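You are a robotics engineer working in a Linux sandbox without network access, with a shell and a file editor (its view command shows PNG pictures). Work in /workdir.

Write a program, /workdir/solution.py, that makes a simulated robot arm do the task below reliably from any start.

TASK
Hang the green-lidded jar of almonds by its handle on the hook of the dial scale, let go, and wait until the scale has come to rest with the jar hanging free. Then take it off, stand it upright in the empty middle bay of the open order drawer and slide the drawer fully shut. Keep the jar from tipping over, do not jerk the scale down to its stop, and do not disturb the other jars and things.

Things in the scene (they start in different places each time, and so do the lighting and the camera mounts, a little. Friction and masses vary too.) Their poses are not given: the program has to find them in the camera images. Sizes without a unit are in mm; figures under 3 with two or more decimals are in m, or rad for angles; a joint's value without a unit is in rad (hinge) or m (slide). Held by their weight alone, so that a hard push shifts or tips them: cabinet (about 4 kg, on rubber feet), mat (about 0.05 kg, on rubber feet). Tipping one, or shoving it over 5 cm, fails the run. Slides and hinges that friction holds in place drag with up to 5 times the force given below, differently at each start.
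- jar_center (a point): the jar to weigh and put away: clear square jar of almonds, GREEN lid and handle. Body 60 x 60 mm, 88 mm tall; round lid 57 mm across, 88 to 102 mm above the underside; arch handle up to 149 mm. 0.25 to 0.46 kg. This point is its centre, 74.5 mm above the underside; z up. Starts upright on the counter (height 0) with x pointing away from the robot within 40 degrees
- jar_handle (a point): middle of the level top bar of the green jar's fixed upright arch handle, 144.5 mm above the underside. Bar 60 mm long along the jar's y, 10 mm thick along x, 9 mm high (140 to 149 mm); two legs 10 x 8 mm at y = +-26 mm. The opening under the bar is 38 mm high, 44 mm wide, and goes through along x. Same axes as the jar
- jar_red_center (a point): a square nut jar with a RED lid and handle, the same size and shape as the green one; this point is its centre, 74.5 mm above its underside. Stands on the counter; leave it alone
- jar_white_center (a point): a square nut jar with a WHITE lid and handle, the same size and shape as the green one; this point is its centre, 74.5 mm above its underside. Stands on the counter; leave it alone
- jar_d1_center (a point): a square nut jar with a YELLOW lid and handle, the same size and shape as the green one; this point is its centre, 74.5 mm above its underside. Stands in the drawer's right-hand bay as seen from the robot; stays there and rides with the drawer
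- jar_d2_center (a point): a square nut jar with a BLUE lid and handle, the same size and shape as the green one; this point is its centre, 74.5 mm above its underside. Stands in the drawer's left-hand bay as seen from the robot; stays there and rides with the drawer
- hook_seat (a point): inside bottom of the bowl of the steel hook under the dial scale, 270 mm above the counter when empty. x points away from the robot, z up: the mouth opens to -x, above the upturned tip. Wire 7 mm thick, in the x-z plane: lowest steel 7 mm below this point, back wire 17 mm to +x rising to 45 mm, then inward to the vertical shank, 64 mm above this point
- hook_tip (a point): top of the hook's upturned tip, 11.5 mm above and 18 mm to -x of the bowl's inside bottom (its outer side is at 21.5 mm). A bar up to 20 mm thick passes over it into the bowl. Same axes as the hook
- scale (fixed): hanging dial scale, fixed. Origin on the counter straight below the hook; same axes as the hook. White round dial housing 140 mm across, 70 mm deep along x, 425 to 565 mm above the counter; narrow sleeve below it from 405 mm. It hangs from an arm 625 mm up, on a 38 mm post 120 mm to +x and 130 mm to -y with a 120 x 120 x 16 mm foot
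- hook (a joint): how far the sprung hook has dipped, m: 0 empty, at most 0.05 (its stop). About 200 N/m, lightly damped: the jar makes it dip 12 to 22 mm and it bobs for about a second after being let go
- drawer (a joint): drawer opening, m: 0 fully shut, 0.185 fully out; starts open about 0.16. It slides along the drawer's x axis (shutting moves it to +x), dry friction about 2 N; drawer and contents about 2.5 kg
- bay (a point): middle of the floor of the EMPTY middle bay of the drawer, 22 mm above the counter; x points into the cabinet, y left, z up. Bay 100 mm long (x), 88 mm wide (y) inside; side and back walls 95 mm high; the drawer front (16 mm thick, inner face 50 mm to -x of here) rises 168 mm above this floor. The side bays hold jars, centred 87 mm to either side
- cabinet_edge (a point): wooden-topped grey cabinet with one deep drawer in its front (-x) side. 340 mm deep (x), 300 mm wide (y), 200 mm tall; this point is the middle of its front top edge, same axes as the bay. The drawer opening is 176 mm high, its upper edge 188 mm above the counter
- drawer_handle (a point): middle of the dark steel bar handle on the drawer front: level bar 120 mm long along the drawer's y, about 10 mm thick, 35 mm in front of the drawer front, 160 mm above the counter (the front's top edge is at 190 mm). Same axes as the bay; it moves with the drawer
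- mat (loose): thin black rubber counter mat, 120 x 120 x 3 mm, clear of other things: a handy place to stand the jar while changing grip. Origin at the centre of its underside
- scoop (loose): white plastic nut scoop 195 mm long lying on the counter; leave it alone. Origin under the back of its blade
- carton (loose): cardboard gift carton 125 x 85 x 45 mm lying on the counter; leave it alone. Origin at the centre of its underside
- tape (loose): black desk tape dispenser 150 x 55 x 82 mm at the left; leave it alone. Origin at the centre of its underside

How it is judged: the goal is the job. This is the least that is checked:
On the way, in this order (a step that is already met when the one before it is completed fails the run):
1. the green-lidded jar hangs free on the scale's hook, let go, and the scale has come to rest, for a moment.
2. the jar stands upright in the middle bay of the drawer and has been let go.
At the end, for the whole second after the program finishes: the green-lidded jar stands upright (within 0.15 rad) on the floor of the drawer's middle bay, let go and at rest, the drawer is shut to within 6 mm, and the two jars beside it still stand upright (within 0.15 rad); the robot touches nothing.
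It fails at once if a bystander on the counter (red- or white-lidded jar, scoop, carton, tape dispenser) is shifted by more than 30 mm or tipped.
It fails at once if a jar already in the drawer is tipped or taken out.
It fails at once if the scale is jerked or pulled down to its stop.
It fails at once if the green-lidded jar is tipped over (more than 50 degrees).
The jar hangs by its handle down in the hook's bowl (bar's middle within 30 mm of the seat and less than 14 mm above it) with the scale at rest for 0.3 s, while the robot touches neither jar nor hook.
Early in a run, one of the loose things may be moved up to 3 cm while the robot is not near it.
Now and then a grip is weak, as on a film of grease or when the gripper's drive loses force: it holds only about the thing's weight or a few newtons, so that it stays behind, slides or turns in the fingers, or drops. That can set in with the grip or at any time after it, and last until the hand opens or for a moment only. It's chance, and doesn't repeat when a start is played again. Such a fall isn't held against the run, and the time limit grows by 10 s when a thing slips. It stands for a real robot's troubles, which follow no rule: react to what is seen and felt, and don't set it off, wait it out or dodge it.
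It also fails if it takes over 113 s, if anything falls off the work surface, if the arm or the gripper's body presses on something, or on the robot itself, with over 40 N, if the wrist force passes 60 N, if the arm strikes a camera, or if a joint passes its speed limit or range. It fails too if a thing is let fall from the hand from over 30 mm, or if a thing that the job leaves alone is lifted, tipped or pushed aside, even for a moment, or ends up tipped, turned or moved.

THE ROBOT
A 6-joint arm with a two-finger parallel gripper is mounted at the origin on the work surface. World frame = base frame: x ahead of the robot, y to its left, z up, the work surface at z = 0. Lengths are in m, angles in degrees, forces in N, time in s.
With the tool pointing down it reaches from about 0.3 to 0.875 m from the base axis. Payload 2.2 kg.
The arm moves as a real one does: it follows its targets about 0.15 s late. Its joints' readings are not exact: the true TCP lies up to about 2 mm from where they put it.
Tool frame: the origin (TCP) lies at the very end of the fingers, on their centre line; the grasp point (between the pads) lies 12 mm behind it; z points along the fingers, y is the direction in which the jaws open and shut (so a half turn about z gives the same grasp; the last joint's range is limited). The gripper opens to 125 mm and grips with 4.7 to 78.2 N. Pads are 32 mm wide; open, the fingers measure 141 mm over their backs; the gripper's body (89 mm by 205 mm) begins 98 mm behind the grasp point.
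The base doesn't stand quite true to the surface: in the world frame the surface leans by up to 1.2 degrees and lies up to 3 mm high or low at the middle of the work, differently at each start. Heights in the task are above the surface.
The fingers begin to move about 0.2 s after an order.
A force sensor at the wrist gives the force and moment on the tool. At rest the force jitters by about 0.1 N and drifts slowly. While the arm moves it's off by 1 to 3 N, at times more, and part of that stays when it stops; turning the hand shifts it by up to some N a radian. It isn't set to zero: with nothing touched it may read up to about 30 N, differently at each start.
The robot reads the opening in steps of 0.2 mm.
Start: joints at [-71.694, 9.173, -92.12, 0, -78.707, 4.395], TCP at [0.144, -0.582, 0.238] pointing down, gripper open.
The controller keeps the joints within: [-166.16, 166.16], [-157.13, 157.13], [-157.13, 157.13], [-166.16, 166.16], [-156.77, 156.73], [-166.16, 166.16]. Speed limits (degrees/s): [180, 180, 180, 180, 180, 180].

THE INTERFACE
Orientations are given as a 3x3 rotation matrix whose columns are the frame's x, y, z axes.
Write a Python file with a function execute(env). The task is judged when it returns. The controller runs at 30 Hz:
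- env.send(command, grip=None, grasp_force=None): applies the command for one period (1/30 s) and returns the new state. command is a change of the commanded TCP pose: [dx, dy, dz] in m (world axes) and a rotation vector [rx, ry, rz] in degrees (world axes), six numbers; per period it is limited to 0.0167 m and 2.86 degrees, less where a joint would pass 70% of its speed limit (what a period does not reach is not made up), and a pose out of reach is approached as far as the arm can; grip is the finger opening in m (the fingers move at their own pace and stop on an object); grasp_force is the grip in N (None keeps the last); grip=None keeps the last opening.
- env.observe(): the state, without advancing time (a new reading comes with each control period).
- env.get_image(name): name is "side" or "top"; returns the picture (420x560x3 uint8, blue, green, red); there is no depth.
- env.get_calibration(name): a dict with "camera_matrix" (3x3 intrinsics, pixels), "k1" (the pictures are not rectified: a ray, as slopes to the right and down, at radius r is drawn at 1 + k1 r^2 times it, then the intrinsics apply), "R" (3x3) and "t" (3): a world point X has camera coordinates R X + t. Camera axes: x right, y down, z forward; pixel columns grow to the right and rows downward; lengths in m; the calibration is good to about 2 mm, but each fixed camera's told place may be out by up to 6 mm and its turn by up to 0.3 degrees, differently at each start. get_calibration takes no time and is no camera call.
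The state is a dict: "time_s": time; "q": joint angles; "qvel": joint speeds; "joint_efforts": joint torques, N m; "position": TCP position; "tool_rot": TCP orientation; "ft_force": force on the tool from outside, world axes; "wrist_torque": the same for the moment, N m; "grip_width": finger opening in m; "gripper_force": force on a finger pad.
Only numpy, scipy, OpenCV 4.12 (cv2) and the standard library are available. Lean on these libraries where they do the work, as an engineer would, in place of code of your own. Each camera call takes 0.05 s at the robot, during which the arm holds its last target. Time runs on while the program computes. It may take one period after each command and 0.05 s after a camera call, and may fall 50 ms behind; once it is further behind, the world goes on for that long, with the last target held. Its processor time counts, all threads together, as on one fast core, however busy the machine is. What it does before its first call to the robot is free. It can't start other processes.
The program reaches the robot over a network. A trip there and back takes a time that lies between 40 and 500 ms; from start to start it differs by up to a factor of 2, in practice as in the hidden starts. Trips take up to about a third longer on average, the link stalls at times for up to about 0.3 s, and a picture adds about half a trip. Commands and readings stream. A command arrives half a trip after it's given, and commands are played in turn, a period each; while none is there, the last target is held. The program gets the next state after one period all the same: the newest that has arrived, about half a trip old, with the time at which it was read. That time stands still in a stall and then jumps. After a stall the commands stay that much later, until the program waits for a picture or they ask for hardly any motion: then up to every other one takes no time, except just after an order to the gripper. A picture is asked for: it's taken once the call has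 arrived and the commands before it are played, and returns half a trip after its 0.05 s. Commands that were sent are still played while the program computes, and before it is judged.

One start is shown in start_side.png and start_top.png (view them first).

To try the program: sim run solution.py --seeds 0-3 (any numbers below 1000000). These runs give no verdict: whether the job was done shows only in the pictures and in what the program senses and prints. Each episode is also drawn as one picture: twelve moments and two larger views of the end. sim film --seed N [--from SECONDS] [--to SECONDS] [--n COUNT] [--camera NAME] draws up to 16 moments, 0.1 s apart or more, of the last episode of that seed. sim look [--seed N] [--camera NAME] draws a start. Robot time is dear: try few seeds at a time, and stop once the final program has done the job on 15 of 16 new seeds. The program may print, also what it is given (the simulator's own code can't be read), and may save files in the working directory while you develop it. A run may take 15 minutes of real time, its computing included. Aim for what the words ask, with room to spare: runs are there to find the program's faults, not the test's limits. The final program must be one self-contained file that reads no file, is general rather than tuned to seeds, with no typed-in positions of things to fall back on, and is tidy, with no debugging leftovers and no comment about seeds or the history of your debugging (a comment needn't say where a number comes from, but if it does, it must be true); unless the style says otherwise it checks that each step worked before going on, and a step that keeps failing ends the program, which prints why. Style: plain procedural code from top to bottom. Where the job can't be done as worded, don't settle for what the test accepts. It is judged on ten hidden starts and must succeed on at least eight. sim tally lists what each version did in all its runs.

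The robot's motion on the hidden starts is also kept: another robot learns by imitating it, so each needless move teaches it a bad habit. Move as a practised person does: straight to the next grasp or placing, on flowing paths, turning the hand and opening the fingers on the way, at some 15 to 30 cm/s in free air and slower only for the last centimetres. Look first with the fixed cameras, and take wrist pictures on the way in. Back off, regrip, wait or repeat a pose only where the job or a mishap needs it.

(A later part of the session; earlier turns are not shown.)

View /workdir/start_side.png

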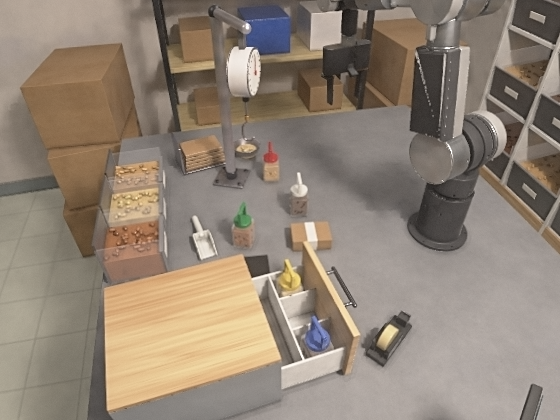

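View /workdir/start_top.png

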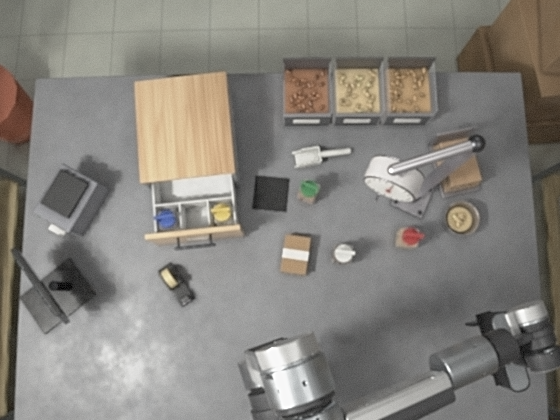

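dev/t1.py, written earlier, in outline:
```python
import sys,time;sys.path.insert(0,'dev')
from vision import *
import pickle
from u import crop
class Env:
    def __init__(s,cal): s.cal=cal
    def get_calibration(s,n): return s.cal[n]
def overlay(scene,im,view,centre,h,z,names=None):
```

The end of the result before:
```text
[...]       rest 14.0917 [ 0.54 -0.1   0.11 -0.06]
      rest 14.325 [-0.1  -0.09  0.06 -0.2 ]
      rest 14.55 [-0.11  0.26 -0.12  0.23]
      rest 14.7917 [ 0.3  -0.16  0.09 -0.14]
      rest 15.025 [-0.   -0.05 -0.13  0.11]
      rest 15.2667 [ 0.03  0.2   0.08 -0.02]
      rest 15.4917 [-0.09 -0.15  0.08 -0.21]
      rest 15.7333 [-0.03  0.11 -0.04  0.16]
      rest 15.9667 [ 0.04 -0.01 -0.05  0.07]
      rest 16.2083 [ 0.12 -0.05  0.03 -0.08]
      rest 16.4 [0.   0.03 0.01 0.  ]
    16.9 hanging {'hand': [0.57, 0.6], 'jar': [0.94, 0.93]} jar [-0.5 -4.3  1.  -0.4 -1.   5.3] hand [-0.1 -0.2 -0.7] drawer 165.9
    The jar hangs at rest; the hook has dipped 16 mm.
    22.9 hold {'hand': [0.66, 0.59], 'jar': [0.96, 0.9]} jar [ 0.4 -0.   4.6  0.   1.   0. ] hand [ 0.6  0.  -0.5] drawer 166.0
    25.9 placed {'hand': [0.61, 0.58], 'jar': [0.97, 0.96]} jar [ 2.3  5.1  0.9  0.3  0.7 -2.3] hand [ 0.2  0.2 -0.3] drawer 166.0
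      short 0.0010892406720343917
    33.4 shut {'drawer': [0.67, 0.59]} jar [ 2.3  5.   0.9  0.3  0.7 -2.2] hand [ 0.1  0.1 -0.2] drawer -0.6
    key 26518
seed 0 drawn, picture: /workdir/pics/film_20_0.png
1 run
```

View /workdir/pics/film_20_0.png

```bash
cd /workdir; cat > dev/show.py <<'E'
import sys;sys.path.insert(0,'dev')
from t1 import *
key=sys.argv[1]
log,imgs,kept=pickle.load(open('data/run_%s.pkl'%key,'rb'))
R=[]
for what,sc,ni,nl in kept[1:]:
    if what=='shut':continue
    im={n:i for n,i,s in imgs[ni-2:ni]};c=apply(poses(sc)['jar'],np.array([0,0,.12]))
    col=[]
    for v in CAMERAS:
        g=(255*(im[v]/255)**.8).astype('u1');h=36
        col+=[overlay(sc,g,v,c,h,5,['jar','finger+','finger-','scale']),crop(g,project(camera(sc,v),c[None])[0],h,5)[0]]
    R.append(np.vstack(col))
cv2.imwrite('dev/a.png',np.hstack(R[:6]))
if len(sys.argv)>2:
  np.set_printoptions(precision=1,suppress=True)
  a,b,k=map(float,sys.argv[2:5])
  for s,c,g,f in log[::int(k)]:
    if a<=s['time_s']<=b: print('%.2f'%s['time_s'],s['position']*1e3,'v%.0f'%(np.linalg.norm(c[:3])*3e4),s['ft_force'],'w%.1f f%.1f'%(s['grip_width']*1e3,s['gripper_force']),g and round(g*1e3))
E
python3 dev/show.py 26518 5 34 4
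```

View /workdir/dev/a.png

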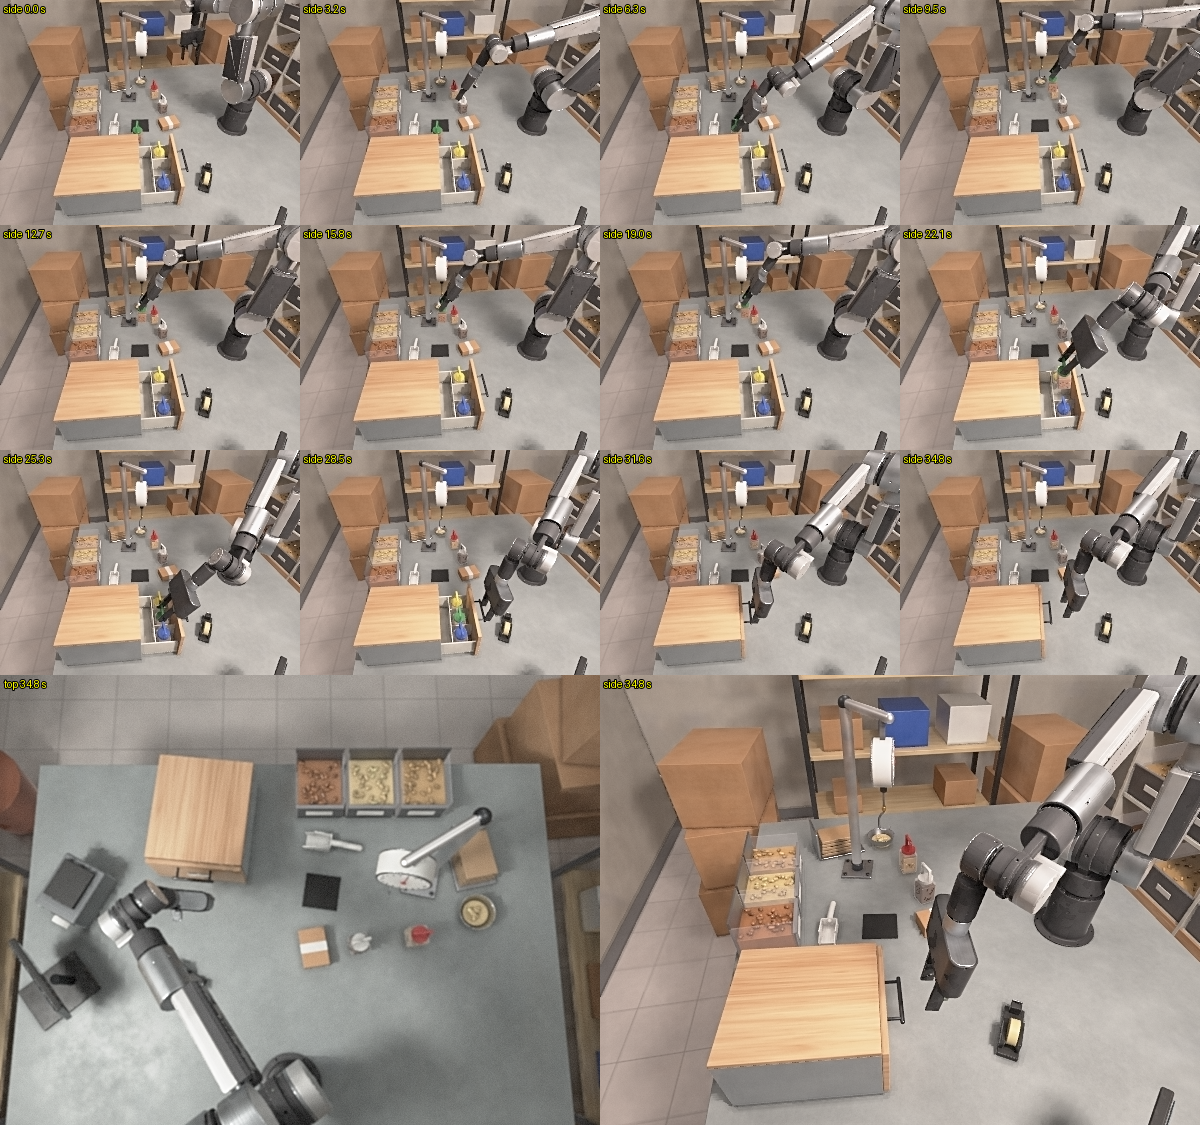

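```text
5.32 [632.   30.1 191.6] v12 [ -2.    4.5 -15.5] w92.0 f0.0 92
5.45 [632.1  30.1 191.7] v74 [ -2.    4.5 -15.4] w92.0 f0.0 92
5.58 [633.2  30.8 191.6] v124 [ -2.3   5.4 -14.9] w92.0 f0.0 92
5.72 [637.4  27.4 187.5] v125 [ -1.9   4.1 -14.2] w92.0 f0.0 92
5.84 [642.9  19.7 177.9] v127 [ -1.8   3.4 -15.8] w92.0 f0.0 92
5.98 [651.4  11.9 164.6] v101 [ -1.5   3.9 -14.4] w92.0 f0.0 92
6.12 [660.2   8.8 150.6] v62 [ -2.4   4.1 -15.3] w92.0 f0.0 92
6.24 [666.6   7.9 137.8] v35 [ -2.8   3.9 -15.7] w92.0 f0.0 92
6.38 [672.5   7.1 129.5] v7 [ -2.1   3.8 -15.6] w92.0 f0.0 92
6.52 [675.8   6.5 124.8] v0 [ -2.8   3.6 -15.9] w92.0 f0.0 40
6.65 [677.2   6.2 122.9] v0 [ -2.1   4.  -15.7] w92.0 f0.0 40
6.78 [677.8   6.2 122.9] v0 [ -2.3   4.2 -15.4] w92.0 f0.0 40
6.91 [677.7   6.1 122.7] v0 [ -2.6   4.4 -15.4] w77.0 f0.0 40
7.04 [677.8   6.1 122.7] v0 [ -2.5   4.4 -15.6] w59.7 f40.0 40
7.18 [677.8   6.1 122.6] v16 [ -3.1   4.3 -14.3] w59.7 f40.0 40
7.32 [677.8   6.  122.6] v71 [ -3.    4.1 -14.2] w59.7 f40.0 40
7.45 [677.6   6.1 122.7] v185 [ -1.1   5.1 -17.8] w59.7 f40.0 40
7.58 [674.5   5.  126.4] v242 [ -2.1   4.1 -21.1] w59.7 f40.0 40
7.72 [675.8   4.8 147.3] v261 [ -1.9   4.9 -19.8] w59.7 f40.0 40
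7.85 [671.7   2.2 177.2] v270 [ -0.1   5.  -17.6] w59.7 f40.0 40
7.98 [656.7  -5.6 206.9] v270 [ -2.7   3.9 -17.7] w59.7 f40.0 40
8.12 [633.  -16.7 231.3] v266 [ -3.    4.7 -17.9] w59.7 f40.0 40
8.25 [608.5 -28.2 255.4] v229 [ -1.5   3.3 -18.6] w59.7 f40.0 40
8.38 [584.6 -40.2 279.1] v254 [ -3.2   4.  -16.9] w59.7 f40.0 40
8.52 [565.7 -57.3 298. ] v270 [ -3.8   6.8 -17.1] w59.7 f40.0 40
8.65 [553.8 -85.1 304.5] v270 [ -2.3   2.3 -18.4] w59.7 f40.0 40
8.78 [ 544.8 -117.   301.7] v270 [ -0.2   4.2 -19.4] w59.7 f40.0 40
8.92 [ 538.9 -155.   302.1] v257 [ -2.7   4.4 -17.2] w59.7 f40.0 40
9.05 [ 532.8 -190.6  301. ] v186 [ -3.3   3.2 -17.8] w59.7 f40.0 40
9.18 [ 527.6 -225.4  300. ] v125 [ -2.1   3.1 -18.2] w59.7 f40.0 40
9.32 [ 524.3 -254.   296.8] v62 [ -2.1   3.  -18.5] w59.7 f40.0 40
9.45 [ 523.4 -272.5  290.5] v7 [ -1.9   3.7 -17.9] w59.7 f40.0 40
9.57 [ 524.5 -282.9  285.8] v0 [ -1.5   3.4 -19. ] w59.7 f40.0 40
9.72 [ 525.7 -286.3  283.6] v0 [ -2.3   4.  -18.8] w59.7 f40.0 40
10.47 [ 526.4 -287.7  282.8] v12 [ -1.9   4.5 -18.2] w59.7 f40.0 40
10.60 [ 526.4 -287.7  282.8] v69 [ -1.9   4.4 -18.1] w59.7 f40.0 40
10.73 [ 527.3 -288.4  282.4] v84 [ -2.2   4.3 -18.1] w59.7 f40.0 40
10.87 [ 532.5 -290.1  279.4] v58 [ -3.2   3.8 -18.1] w59.7 f40.0 40
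11.00 [ 541.1 -291.5  273.8] v55 [ -1.7   4.1 -19.3] w59.7 f40.0 40
11.13 [ 549.6 -292.8  271.7] v55 [ -2.3   3.9 -18.5] w59.7 f40.0 40
11.27 [ 557.4 -294.4  272.2] v55 [ -2.4   4.3 -18. ] w59.7 f40.0 40
11.40 [ 564.6 -295.8  272.2] v55 [ -2.    4.  -18.7] w59.7 f40.0 40
11.53 [ 571.7 -297.1  272.1] v51 [ -2.3   4.  -18.7] w59.7 f40.0 40
11.66 [ 578.5 -298.5  272. ] v40 [ -1.9   3.8 -17.8] w59.7 f40.0 40
11.80 [ 585.8 -300.   271.7] v53 [ -2.    4.3 -17.9] w59.7 f40.0 40
11.93 [ 590.6 -301.   269.1] v55 [ -0.7   3.8 -17.9] w59.7 f40.0 40
12.06 [ 592.7 -301.8  264.8] v55 [ -1.9   4.7 -18.6] w59.7 f40.0 40
12.20 [ 593.3 -301.8  257.5] v53 [ -1.8   3.8 -17.6] w59.7 f40.0 40
12.33 [ 593.  -301.3  249.1] v31 [ -2.1   4.9 -17.4] w59.7 f40.0 40
12.47 [ 593.5 -301.5  242.8] v5 [ -2.9   5.4 -16.1] w59.7 f40.0 40
12.60 [ 593.5 -301.5  237.4] v0 [ -1.9   4.8 -15.5] w59.7 f40.0 92
12.73 [ 593.5 -301.4  235.4] v0 [ -2.5   4.2 -15.2] w59.7 f40.0 92
12.87 [ 593.5 -301.4  235.1] v0 [ -2.2   4.  -15. ] w59.7 f40.0 92
13.00 [ 593.3 -301.1  234.5] v0 [ -1.9   4.1 -15.5] w84.1 f0.0 92
17.10 [ 593.1 -301.   234.1] v0 [ -1.9   4.4 -15.3] w92.0 f0.0 40
17.23 [ 593.1 -301.   234.1] v0 [ -2.    4.1 -15.2] w92.0 f0.0 40
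17.37 [ 593.1 -301.   234.1] v0 [ -2.    4.3 -15.4] w91.6 f0.0 40
17.49 [ 593.2 -301.   234.1] v0 [ -2.    4.2 -15.3] w66.4 f0.0 40
17.63 [ 593.1 -300.9  234. ] v5 [ -2.    4.7 -15.6] w59.9 f39.6 40
17.77 [ 593.1 -300.9  234. ] v31 [ -2.3   4.6 -15.6] w59.9 f39.6 40
17.90 [ 593.  -300.8  234.1] v53 [ -1.1   4.  -15.3] w59.9 f39.6 40
18.03 [ 591.4 -300.   235.1] v55 [ -2.3   4.  -16.6] w59.9 f39.6 40
18.17 [ 592.  -300.3  241.8] v55 [ -2.3   4.2 -17.7] w59.9 f39.6 40
18.30 [ 592.3 -300.4  248.7] v51 [ -1.3   4.1 -18.3] w59.9 f39.6 40
18.43 [ 592.3 -300.5  256.7] v40 [ -2.7   4.5 -18.1] w59.9 f39.6 40
18.57 [ 592.2 -300.5  264.6] v53 [ -2.3   4.6 -17.6] w59.9 f39.6 40
18.70 [ 589.8 -299.2  269.8] v57 [ -1.5   4.9 -18.8] w59.9 f39.6 40
18.83 [ 584.4 -299.4  272.8] v85 [ -1.9   5.4 -17.7] w59.9 f39.6 40
18.97 [ 575.6 -297.5  271.1] v119 [ -2.    4.7 -19.2] w59.9 f39.6 40
19.10 [ 565.5 -295.8  271.3] v112 [ -1.7   3.9 -18.2] w59.9 f39.6 40
19.23 [ 551.7 -292.8  272.1] v125 [ -3.3   4.6 -18.2] w59.9 f39.6 40
19.37 [ 539.1 -286.9  276. ] v149 [ -2.4   4.  -19.9] w59.9 f39.6 40
19.50 [ 530.2 -278.9  285.2] v227 [ -2.4   3.8 -18.5] w59.9 f39.6 40
19.63 [ 526.  -264.4  295.9] v269 [ -3.1   4.1 -18. ] w59.9 f39.6 40
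19.76 [ 525.5 -241.7  303.4] v270 [ -3.2   2.8 -17.7] w59.9 f39.6 40
19.90 [ 528.6 -206.6  309.3] v270 [ -4.4   3.1 -18.2] w59.9 f39.6 40
20.03 [ 532.5 -171.1  314.2] v270 [ -2.5   3.7 -18.9] w59.9 f39.6 40
20.16 [ 536.4 -137.7  318.7] v270 [ -2.3   2.4 -17.8] w59.9 f39.6 40
20.30 [ 540.8 -100.   323.8] v270 [ -2.    4.9 -18.2] w59.9 f39.6 40
20.43 [544.9 -64.4 328.5] v270 [ -2.7   4.9 -17.2] w59.9 f39.6 40
20.57 [547.6 -29.  331.3] v270 [ -2.4   4.1 -19. ] w59.9 f39.6 40
20.70 [552.1   6.4 336.7] v269 [ -1.2   3.9 -19.7] w59.9 f39.6 40
20.83 [556.3  41.8 341.2] v270 [ -2.9   4.  -17.7] w59.9 f39.6 40
20.97 [560.6  77.3 344.6] v270 [ -1.4   2.6 -19.2] w59.9 f39.6 40
21.10 [564.7 112.9 345.4] v270 [ -1.    4.1 -17.9] w59.9 f39.6 40
21.23 [568.7 148.6 344.9] v270 [ -0.3   3.4 -18.4] w59.9 f39.6 40
21.37 [572.9 184.3 344.4] v269 [ -2.9   4.  -17.8] w59.9 f39.6 40
21.49 [576.9 217.9 343.9] v205 [ -3.5   3.8 -18.9] w59.9 f39.6 40
21.63 [581.3 255.7 343.1] v119 [ -2.1   4.9 -18. ] w59.9 f39.6 40
21.77 [585.  286.5 340.1] v130 [ -1.6   7.4 -16.3] w59.9 f39.6 40
21.90 [586.6 301.1 329.7] v127 [ -2.9   5.2 -18.1] w59.9 f39.6 40
22.03 [588.4 304.6 316.4] v80 [ -2.6   4.7 -16.8] w59.9 f39.6 40
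22.17 [587.9 304.1 298.3] v16 [ -2.7   4.5 -19.4] w59.9 f39.6 40
22.30 [587.7 304.2 284.8] v0 [ -2.2   4.6 -19.4] w59.9 f39.6 40
22.43 [588.  304.8 280. ] v0 [ -2.4   4.4 -18.6] w59.9 f39.6 40
23.14 [588.1 305.5 278.9] v23 [ -2.4   4.1 -18.4] w59.9 f39.6 40
23.27 [588.1 305.5 278.8] v92 [ -2.6   4.  -18.4] w59.9 f39.6 40
23.41 [588.7 305.8 277.3] v129 [ -2.3   3.9 -17.2] w59.9 f39.6 40
23.54 [588.4 305.9 268. ] v130 [ -1.6   4.7 -17.6] w59.9 f39.6 40
23.68 [587.  305.3 251.1] v130 [ -4.9   4.1 -18.6] w59.9 f39.6 40
23.81 [586.8 305.5 234. ] v130 [ -1.3   4.2 -18.7] w59.9 f39.6 40
23.94 [587.  306.2 217.3] v127 [ -0.9   3.6 -18.2] w59.9 f39.6 40
24.07 [586.8 306.9 200.2] v98 [ -2.7   5.2 -19.9] w59.9 f39.6 40
24.21 [586.6 307.4 183.2] v62 [ -2.4   4.  -18.3] w59.9 f39.6 40
24.34 [586.4 306.7 168.6] v45 [ -2.7   3.4 -18. ] w59.9 f39.6 40
24.47 [586.8 306.8 159.7] v23 [ -2.9   3.4 -18.4] w59.9 f39.6 40
24.61 [587.1 306.9 152.8] v15 [ -1.8   4.  -18.1] w59.9 f39.6 40
24.74 [587.  306.7 148.6] v9 [ -3.    3.4 -18.5] w59.9 f39.6 40
24.87 [588.2 307.3 148.3] v2 [ -3.8   3.3 -12.4] w59.9 f39.4 40
25.01 [589.  307.7 148.2] v0 [-5.3  2.6 -6.3] w59.9 f39.3 76
25.13 [589.4 307.9 148.2] v0 [-5.1  2.7 -5.6] w59.9 f39.3 76
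25.27 [589.4 307.9 148.1] v0 [-5.2  2.7 -5.4] w59.9 f39.2 76
25.41 [587.5 307.1 144.5] v0 [ -3.3   3.5 -16.3] w73.1 f0.0 76
26.12 [586.9 306.8 143.7] v23 [ -2.3   3.7 -15.2] w76.0 f0.0 76
26.25 [586.9 306.7 143.6] v98 [ -2.2   3.9 -15.1] w76.0 f0.0 76
26.38 [585.4 304.8 143.9] v194 [ -2.    2.4 -16.4] w76.0 f0.0 76
26.52 [580.  304.9 152.6] v254 [ -1.9   4.7 -16.7] w76.0 f0.0 76
26.65 [568.9 306.8 172.2] v224 [ -1.8   5.  -15.6] w76.0 f0.0 76
26.78 [551.8 308.6 197.7] v246 [ -3.1   3.2 -15. ] w76.0 f0.0 76
26.92 [529.1 310.3 216.2] v253 [ -2.6   5.  -14.8] w76.0 f0.0 76
26.92 [529.1 310.3 216.2] v166 [ -2.6   5.  -14.8] w76.0 f0.0 76
27.18 [480.6 316.4 222. ] v121 [ -3.8   3.8 -12.8] w76.0 f0.0 76
27.32 [468.6 316.3 218.5] v130 [ -1.8   4.6 -15.3] w76.0 f0.0 76
27.45 [448.6 318.9 213.3] v129 [ -3.4   4.1 -11.7] w76.0 f0.0 76
27.58 [436.7 320.5 202.2] v92 [ -3.3   5.2 -13. ] w76.0 f0.0 76
27.72 [434.7 321.2 186.7] v52 [ -3.5   5.  -13.1] w76.0 f0.0 76
27.85 [434.6 320.6 168. ] v56 [ -4.5   3.6 -13.2] w76.0 f0.0 76
27.98 [435.9 320.5 153. ] v79 [ -3.6   3.7 -14.2] w76.0 f0.0 76
28.12 [440.3 319.9 143.2] v118 [ -3.4   4.5 -13.2] w76.0 f0.0 76
28.25 [446.6 318.4 140.3] v130 [ -4.3   3.4 -14.2] w76.0 f0.0 76
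28.38 [454.6 318.6 141.1] v130 [-11.1   4.3  -8.7] w76.0 f3.0 76
28.42 [456.7 318.5 141. ] v130 [-12.    3.9  -8.5] w76.0 f2.5 76
28.42 [456.7 318.5 141. ] v130 [-12.    3.9  -8.5] w76.0 f2.5 76
28.78 [500.8 314.2 140.9] v130 [ -5.8   3.1 -10.6] w76.0 f1.1 76
28.91 [511.1 313.3 140.6] v129 [-11.2   2.9  -8.5] w76.0 f2.7 76
29.05 [529.2 311.6 140.7] v105 [-7.1  3.2 -9.9] w76.0 f1.6 76
29.18 [546.3 310.1 140.5] v66 [ -7.6   2.1 -10.5] w76.0 f1.8 76
29.32 [563.7 308.4 140.5] v41 [-8.5  2.3 -9.2] w76.0 f1.7 76
29.45 [580.6 306.8 140.5] v12 [-7.2  2.9 -9.9] w76.0 f1.6 76
29.58 [594.7 305.5 140.4] v0 [ -6.9   3.7 -11.3] w76.0 f1.3 76
29.72 [603.7 304.6 140.4] v3 [ -6.6   3.3 -11.7] w76.0 f1.4 76
29.85 [609.3 304.1 140.5] v11 [ -5.9   3.7 -11.9] w76.0 f1.3 76
29.98 [611.3 303.9 140.5] v15 [ -6.2   3.4 -11.7] w76.0 f1.4 76
30.12 [611.6 303.9 140.5] v15 [ -7.3   2.9 -11.7] w76.0 f1.6 76
30.15 [611.8 303.8 140.5] v14 [ -7.6   2.8 -11.7] w76.0 f1.6 76
30.38 [615.  303.5 140.6] v9 [ -6.7   3.1 -12.7] w76.0 f1.6 76
30.52 [617.  303.4 140.6] v1 [ -6.8   2.8 -12.4] w76.0 f1.5 76
30.65 [618.7 303.2 140.6] v0 [ -7.2   3.  -12.6] w76.0 f1.6 76
30.78 [619.4 303.1 140.5] v0 [ -9.6   3.5 -10.6] w76.0 f2.8 76
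30.91 [619.4 303.1 140.5] v0 [-11.    3.2  -9.6] w76.0 f3.3 76
31.05 [619.4 303.1 140.5] v0 [-11.2   3.3  -9.8] w76.0 f3.4 76
31.18 [619.4 303.1 140.5] v0 [-11.    3.3  -9.7] w76.0 f3.4 76
31.32 [619.4 303.1 140.5] v0 [-11.1   3.2  -9.6] w76.0 f3.4 76
31.44 [619.4 303.1 140.5] v0 [-11.    3.2  -9.6] w76.0 f3.4 76
31.58 [619.4 303.1 140.5] v0 [-11.1   3.2  -9.8] w76.0 f3.4 76
31.72 [619.4 303.1 140.5] v5 [-11.    3.2  -9.8] w76.0 f3.4 76
31.84 [619.4 303.1 140.5] v31 [-11.2   3.2  -9.8] w76.0 f3.4 76
31.98 [619.4 303.1 140.5] v61 [-10.9   3.2  -9.8] w76.0 f3.4 76
32.11 [619.1 303.1 140.8] v103 [ -4.3   4.2 -14.3] w76.0 f0.6 76
32.25 [613.5 303.9 143. ] v129 [ -2.6   4.2 -14.5] w76.0 f0.0 76
32.38 [603.1 304.7 148.5] v119 [ -3.3   3.5 -13.8] w76.0 f0.0 76
32.51 [591.8 306.2 159.4] v58 [ -2.9   4.7 -13.5] w76.0 f0.0 76
32.65 [579.6 307.5 171.6] v5 [ -3.5   3.4 -12.9] w76.0 f0.0 76
32.78 [572.1 308.3 179.2] v0 [ -3.8   4.  -11.8] w76.0 f0.0 76
```

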